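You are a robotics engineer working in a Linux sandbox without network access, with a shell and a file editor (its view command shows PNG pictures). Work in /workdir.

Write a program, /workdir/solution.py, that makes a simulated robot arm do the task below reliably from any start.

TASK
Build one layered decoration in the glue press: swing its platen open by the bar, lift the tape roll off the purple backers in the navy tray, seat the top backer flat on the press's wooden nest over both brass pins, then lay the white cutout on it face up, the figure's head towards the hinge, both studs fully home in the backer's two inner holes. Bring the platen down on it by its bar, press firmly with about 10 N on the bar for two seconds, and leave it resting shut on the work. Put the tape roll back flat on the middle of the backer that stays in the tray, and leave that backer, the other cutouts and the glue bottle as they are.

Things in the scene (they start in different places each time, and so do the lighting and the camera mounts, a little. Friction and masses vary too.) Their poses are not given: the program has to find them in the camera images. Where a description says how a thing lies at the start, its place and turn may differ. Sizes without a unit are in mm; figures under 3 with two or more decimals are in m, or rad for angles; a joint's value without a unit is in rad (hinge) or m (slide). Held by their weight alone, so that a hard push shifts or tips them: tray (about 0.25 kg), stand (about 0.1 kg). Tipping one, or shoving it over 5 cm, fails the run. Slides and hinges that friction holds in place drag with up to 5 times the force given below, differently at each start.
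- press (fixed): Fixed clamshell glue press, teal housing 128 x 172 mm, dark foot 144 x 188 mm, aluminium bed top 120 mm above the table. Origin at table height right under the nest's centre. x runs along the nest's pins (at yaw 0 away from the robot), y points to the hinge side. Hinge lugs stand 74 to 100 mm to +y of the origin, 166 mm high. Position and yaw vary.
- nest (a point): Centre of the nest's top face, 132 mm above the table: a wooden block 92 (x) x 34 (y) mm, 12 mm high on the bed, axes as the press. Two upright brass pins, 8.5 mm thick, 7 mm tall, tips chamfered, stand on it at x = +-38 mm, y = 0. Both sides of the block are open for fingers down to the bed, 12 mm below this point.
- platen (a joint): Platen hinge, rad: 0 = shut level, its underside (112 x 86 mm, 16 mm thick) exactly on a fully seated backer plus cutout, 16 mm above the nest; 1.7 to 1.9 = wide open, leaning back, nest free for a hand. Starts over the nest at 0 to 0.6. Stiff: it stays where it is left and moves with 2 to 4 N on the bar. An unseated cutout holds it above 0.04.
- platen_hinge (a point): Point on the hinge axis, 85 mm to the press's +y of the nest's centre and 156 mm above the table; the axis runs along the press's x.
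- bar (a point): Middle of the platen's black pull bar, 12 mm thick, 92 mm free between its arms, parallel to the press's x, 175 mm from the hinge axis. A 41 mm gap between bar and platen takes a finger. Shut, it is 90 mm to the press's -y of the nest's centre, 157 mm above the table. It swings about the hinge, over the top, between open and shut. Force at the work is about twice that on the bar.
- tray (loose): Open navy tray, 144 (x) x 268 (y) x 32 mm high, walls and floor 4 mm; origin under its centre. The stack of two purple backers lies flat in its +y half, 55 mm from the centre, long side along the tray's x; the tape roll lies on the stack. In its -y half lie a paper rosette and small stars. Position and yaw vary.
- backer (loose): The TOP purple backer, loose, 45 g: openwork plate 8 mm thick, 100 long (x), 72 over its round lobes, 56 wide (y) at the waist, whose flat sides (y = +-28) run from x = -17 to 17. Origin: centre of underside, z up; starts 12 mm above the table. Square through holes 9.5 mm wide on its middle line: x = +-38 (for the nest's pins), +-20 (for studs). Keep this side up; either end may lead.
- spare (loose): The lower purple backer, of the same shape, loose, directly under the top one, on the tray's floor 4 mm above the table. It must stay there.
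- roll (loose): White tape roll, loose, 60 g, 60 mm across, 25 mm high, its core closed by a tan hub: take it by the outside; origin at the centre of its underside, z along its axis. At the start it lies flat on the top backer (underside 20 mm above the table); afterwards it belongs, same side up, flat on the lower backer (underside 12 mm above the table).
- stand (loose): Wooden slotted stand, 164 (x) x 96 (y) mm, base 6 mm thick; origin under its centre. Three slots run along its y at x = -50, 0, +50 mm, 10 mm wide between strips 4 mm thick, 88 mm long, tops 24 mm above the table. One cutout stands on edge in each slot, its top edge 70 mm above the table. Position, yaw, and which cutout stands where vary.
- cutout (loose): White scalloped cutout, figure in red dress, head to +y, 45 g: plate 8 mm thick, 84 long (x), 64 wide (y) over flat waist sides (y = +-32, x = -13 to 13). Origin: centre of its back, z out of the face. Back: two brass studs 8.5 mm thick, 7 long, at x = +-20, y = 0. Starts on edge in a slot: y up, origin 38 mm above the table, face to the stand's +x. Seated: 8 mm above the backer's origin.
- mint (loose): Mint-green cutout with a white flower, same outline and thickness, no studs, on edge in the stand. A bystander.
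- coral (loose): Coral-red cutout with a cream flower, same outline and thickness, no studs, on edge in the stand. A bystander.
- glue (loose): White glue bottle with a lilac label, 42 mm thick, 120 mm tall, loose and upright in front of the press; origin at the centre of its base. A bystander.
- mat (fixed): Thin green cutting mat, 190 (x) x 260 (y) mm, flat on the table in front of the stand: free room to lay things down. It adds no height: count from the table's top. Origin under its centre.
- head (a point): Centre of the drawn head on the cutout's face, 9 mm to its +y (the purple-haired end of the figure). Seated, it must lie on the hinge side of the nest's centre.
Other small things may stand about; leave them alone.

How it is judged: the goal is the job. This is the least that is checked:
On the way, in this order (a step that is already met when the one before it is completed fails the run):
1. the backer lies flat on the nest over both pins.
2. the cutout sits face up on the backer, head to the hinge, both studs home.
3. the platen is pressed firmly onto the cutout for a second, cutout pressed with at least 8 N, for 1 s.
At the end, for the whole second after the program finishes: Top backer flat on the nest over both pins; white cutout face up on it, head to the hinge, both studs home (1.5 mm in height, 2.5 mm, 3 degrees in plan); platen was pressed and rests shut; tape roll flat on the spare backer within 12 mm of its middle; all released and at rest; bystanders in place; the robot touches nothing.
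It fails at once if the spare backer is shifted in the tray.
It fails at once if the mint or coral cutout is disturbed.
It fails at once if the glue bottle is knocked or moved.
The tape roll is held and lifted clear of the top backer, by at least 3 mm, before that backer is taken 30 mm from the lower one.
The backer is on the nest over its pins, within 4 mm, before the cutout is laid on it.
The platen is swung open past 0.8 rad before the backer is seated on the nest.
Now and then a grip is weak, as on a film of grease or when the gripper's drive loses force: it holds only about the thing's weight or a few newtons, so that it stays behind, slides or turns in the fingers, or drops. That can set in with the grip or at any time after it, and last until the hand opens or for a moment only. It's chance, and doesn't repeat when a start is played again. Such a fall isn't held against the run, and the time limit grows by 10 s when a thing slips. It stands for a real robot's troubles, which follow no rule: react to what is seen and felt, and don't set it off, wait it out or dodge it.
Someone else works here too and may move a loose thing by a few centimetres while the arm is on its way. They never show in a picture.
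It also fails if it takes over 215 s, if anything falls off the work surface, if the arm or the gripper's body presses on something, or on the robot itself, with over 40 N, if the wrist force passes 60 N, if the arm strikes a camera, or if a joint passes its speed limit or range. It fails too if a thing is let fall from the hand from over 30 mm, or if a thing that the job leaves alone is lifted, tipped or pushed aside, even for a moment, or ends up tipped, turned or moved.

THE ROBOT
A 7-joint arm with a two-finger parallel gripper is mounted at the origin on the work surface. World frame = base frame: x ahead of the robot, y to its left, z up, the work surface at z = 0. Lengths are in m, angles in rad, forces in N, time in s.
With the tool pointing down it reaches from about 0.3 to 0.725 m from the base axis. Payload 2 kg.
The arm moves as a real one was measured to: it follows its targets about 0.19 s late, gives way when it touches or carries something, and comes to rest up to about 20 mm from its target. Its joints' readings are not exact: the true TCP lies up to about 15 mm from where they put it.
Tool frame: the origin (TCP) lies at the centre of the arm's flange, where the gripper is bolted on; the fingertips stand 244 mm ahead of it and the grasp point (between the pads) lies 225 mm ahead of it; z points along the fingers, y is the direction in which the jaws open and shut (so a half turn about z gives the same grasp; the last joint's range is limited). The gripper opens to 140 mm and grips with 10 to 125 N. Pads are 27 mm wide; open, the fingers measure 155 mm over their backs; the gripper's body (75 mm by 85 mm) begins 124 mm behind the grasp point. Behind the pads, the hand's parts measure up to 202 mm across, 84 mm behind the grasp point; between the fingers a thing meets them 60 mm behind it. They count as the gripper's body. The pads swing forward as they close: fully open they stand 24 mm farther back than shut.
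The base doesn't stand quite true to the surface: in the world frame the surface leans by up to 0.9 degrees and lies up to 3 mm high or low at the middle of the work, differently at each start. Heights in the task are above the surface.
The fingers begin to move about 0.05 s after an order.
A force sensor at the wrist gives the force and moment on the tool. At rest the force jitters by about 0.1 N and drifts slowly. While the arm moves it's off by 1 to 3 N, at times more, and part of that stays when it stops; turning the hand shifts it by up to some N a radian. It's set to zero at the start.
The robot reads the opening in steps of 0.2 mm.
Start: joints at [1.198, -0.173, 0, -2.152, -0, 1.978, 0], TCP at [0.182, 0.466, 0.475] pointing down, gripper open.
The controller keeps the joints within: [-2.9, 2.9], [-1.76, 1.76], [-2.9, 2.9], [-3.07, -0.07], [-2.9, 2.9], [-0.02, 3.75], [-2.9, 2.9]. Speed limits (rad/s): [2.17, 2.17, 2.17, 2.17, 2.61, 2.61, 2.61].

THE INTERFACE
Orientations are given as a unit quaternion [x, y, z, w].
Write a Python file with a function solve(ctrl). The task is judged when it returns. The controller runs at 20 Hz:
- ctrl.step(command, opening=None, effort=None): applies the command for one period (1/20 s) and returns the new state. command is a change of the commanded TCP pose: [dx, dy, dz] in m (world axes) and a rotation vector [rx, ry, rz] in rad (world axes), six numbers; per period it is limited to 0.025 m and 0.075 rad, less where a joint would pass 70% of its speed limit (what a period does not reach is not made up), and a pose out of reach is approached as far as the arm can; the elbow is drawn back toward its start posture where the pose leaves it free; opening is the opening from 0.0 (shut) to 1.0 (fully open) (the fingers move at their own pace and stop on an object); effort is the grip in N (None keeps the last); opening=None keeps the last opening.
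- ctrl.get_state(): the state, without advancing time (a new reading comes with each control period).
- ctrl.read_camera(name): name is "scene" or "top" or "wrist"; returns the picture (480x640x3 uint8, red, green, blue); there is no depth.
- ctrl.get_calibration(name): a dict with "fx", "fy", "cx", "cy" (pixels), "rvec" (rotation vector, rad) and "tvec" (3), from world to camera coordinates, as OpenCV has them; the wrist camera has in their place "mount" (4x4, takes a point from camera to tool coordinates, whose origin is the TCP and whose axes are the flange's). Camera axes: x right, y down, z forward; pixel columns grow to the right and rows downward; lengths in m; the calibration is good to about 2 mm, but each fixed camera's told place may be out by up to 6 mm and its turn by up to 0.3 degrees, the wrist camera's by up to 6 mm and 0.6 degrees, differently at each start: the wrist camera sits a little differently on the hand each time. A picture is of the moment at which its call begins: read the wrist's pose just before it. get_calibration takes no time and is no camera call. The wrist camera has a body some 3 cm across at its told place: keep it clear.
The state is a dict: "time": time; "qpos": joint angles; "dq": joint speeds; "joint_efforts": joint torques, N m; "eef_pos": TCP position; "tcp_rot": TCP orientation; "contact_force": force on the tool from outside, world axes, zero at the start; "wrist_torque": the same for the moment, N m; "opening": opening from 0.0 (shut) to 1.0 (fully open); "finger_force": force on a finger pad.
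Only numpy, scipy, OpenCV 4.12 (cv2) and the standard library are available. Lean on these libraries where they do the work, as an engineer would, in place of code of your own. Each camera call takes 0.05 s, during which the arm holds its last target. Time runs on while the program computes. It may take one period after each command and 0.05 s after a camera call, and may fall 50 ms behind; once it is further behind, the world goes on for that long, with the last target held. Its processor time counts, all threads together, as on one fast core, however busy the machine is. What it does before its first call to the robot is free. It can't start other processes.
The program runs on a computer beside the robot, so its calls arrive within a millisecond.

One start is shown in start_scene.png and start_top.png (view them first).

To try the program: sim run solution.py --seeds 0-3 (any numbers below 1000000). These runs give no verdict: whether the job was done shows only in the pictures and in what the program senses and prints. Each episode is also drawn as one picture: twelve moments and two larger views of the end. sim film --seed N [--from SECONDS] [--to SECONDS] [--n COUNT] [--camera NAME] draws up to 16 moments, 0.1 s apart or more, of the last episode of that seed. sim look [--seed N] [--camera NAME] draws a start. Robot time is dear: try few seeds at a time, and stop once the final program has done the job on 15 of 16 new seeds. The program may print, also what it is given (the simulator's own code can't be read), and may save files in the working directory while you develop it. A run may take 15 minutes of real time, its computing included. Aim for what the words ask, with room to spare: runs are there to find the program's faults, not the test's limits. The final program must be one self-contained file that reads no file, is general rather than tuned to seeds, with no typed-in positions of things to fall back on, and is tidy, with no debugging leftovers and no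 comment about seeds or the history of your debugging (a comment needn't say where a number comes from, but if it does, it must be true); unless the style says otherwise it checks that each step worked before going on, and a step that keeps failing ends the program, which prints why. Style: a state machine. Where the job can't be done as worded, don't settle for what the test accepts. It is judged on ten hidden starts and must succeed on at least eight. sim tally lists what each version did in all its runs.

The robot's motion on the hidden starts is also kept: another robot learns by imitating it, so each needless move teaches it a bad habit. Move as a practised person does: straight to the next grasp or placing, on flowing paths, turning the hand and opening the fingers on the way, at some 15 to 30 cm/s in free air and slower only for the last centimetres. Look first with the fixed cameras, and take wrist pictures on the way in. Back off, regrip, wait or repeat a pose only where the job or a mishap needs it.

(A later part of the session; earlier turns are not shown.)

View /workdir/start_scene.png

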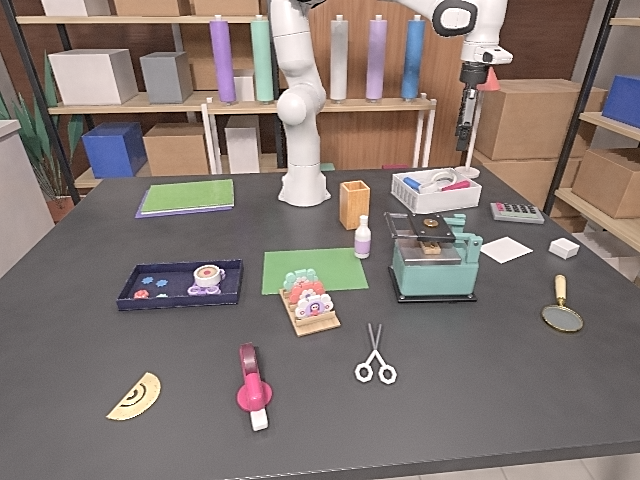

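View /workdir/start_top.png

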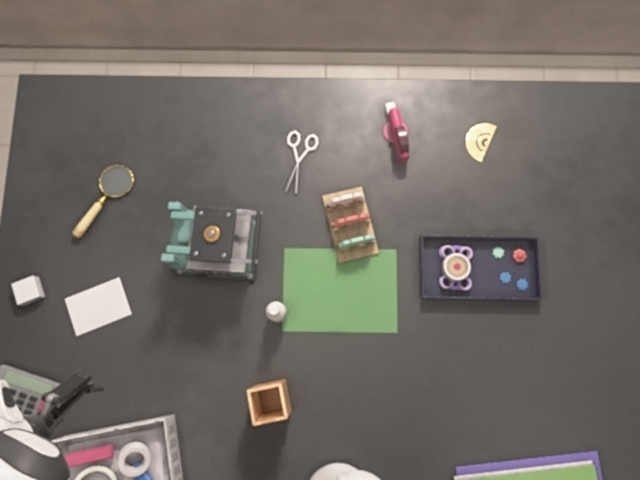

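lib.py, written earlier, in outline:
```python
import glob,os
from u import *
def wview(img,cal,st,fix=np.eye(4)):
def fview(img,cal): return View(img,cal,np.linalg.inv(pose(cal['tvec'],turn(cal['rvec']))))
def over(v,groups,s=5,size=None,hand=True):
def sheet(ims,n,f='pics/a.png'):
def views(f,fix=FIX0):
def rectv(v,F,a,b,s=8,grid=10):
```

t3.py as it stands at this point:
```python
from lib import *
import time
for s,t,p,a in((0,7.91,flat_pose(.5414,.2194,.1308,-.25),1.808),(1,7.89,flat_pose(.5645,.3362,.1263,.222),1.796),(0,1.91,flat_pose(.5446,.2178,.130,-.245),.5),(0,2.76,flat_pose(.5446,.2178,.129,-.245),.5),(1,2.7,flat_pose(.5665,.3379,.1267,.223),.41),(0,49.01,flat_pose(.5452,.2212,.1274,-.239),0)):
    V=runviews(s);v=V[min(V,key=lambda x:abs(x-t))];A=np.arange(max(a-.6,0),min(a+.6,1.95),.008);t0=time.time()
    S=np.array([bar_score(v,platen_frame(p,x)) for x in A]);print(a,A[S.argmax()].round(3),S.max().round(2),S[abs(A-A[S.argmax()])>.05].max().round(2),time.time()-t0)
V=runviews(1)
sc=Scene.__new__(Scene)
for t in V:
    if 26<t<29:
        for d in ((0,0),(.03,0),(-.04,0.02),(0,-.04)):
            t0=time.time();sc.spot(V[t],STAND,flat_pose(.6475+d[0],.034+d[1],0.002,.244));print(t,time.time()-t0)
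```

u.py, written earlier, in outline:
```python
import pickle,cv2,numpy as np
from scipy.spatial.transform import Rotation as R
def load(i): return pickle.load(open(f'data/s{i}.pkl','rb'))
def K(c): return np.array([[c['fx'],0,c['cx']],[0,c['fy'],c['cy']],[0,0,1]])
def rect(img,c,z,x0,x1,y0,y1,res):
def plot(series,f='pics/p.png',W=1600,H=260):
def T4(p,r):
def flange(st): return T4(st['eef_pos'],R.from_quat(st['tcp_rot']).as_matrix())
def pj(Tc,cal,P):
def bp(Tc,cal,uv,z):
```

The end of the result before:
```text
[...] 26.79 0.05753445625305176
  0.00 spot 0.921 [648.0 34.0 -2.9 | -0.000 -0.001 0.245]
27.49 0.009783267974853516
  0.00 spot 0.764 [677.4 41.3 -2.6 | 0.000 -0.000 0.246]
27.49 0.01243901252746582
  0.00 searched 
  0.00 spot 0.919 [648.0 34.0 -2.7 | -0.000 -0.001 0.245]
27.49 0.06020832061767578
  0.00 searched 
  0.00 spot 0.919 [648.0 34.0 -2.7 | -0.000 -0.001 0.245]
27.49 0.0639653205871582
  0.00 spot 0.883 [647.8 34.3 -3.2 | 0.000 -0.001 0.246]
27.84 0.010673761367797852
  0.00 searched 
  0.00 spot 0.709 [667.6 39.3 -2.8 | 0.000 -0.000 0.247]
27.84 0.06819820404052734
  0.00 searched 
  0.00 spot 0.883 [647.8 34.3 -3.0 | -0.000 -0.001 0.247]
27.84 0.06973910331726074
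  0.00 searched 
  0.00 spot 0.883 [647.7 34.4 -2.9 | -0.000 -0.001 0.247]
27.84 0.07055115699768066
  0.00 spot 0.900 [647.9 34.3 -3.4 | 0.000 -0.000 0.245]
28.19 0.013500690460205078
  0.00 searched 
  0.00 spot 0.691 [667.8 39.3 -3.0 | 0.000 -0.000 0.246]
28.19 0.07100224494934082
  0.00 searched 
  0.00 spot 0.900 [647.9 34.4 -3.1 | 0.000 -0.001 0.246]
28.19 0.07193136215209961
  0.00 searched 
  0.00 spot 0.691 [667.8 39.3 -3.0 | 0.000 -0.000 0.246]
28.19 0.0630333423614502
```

```bash
cd /workdir && cat > t3.py <<'E'
from lib import *
ims=[]
for s,ts,F in((1,(26.79,27.49),flat_pose(.6475,.034,-.003,.245)),(0,(25.61,26.26,26.96),flat_pose(.5946,-.059,-.008,.074))):
    V=runviews(s)
    for t in ts:
        v=V[t];ims.append(over(v,stand_edges(F,v),1.6,size=(400,400)))
        for x in SLOTS:
            c=sample(cv2.cvtColor(v.image,cv2.COLOR_RGB2HSV),v.project(apply(F,spots((x-1,x+1),(-6,6),(70,))))[None]).mean(1);print(s,t,x,c.round())
for i in range(12):
    pass
sheet(ims,3)
E
python3 t3.py; python3 -c "
from u import *
d=load(0);print(type(d),d.keys() if hasattr(d,'keys') else len(d))"; ls; ls data
```

View /workdir/pics/a.png

```text
1 26.79 -50 [[  3.   0. 255.]]
1 26.79 0 [[ 79.  51. 249.]]
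1 26.79 50 [[  1.  90. 255.]]
1 27.49 -50 [[  0.   4. 253.]]
1 27.49 0 [[ 79.  51. 210.]]
1 27.49 50 [[  1.  99. 248.]]
0 25.61 -50 [[  2.  98. 253.]]
0 25.61 0 [[ 79.  52. 229.]]
0 25.61 50 [[ 12.   6. 236.]]
0 26.26 -50 [[  1.  92. 255.]]
0 26.26 0 [[ 79.  54. 243.]]
0 26.26 50 [[ 10.   4. 247.]]
0 26.96 -50 [[  2.  94. 255.]]
0 26.96 0 [[ 79.  55. 240.]]
0 26.96 50 [[  8.   4. 244.]]
<class 'dict'> dict_keys(['state', 'scene', 'scene_cal', 'top', 'top_cal', 'wrist', 'wrist_cal'])
arm_old.txt
arm_par.txt
armsim.py
build.sh
data
dbg.py
e1.py
e2.py
e2.txt
ed.py
ex.py
grab.py
idn.py
kin.py
last.txt
lib.py
m.py
note.txt
notes.py
p1.py
pics
pl.py
rec.txt
replay.py
run.sh
show.py
solution.py
src
src_v2
start_scene.png
start_top.png
t.py
t1.py
t2.py
t3.py
tune.py
tune2.py
u.py
e1.pkl
e2.pkl
fix0.npy
log0.txt
log1.txt
notes0.pkl
notes1.pkl
run0.pkl
run1.pkl
s0.pkl
s1.pkl
s10.pkl
s11.pkl
s2.pkl
s3.pkl
s4.pkl
s5.pkl
s6.pkl
s7.pkl
s8.pkl
s9.pkl
```

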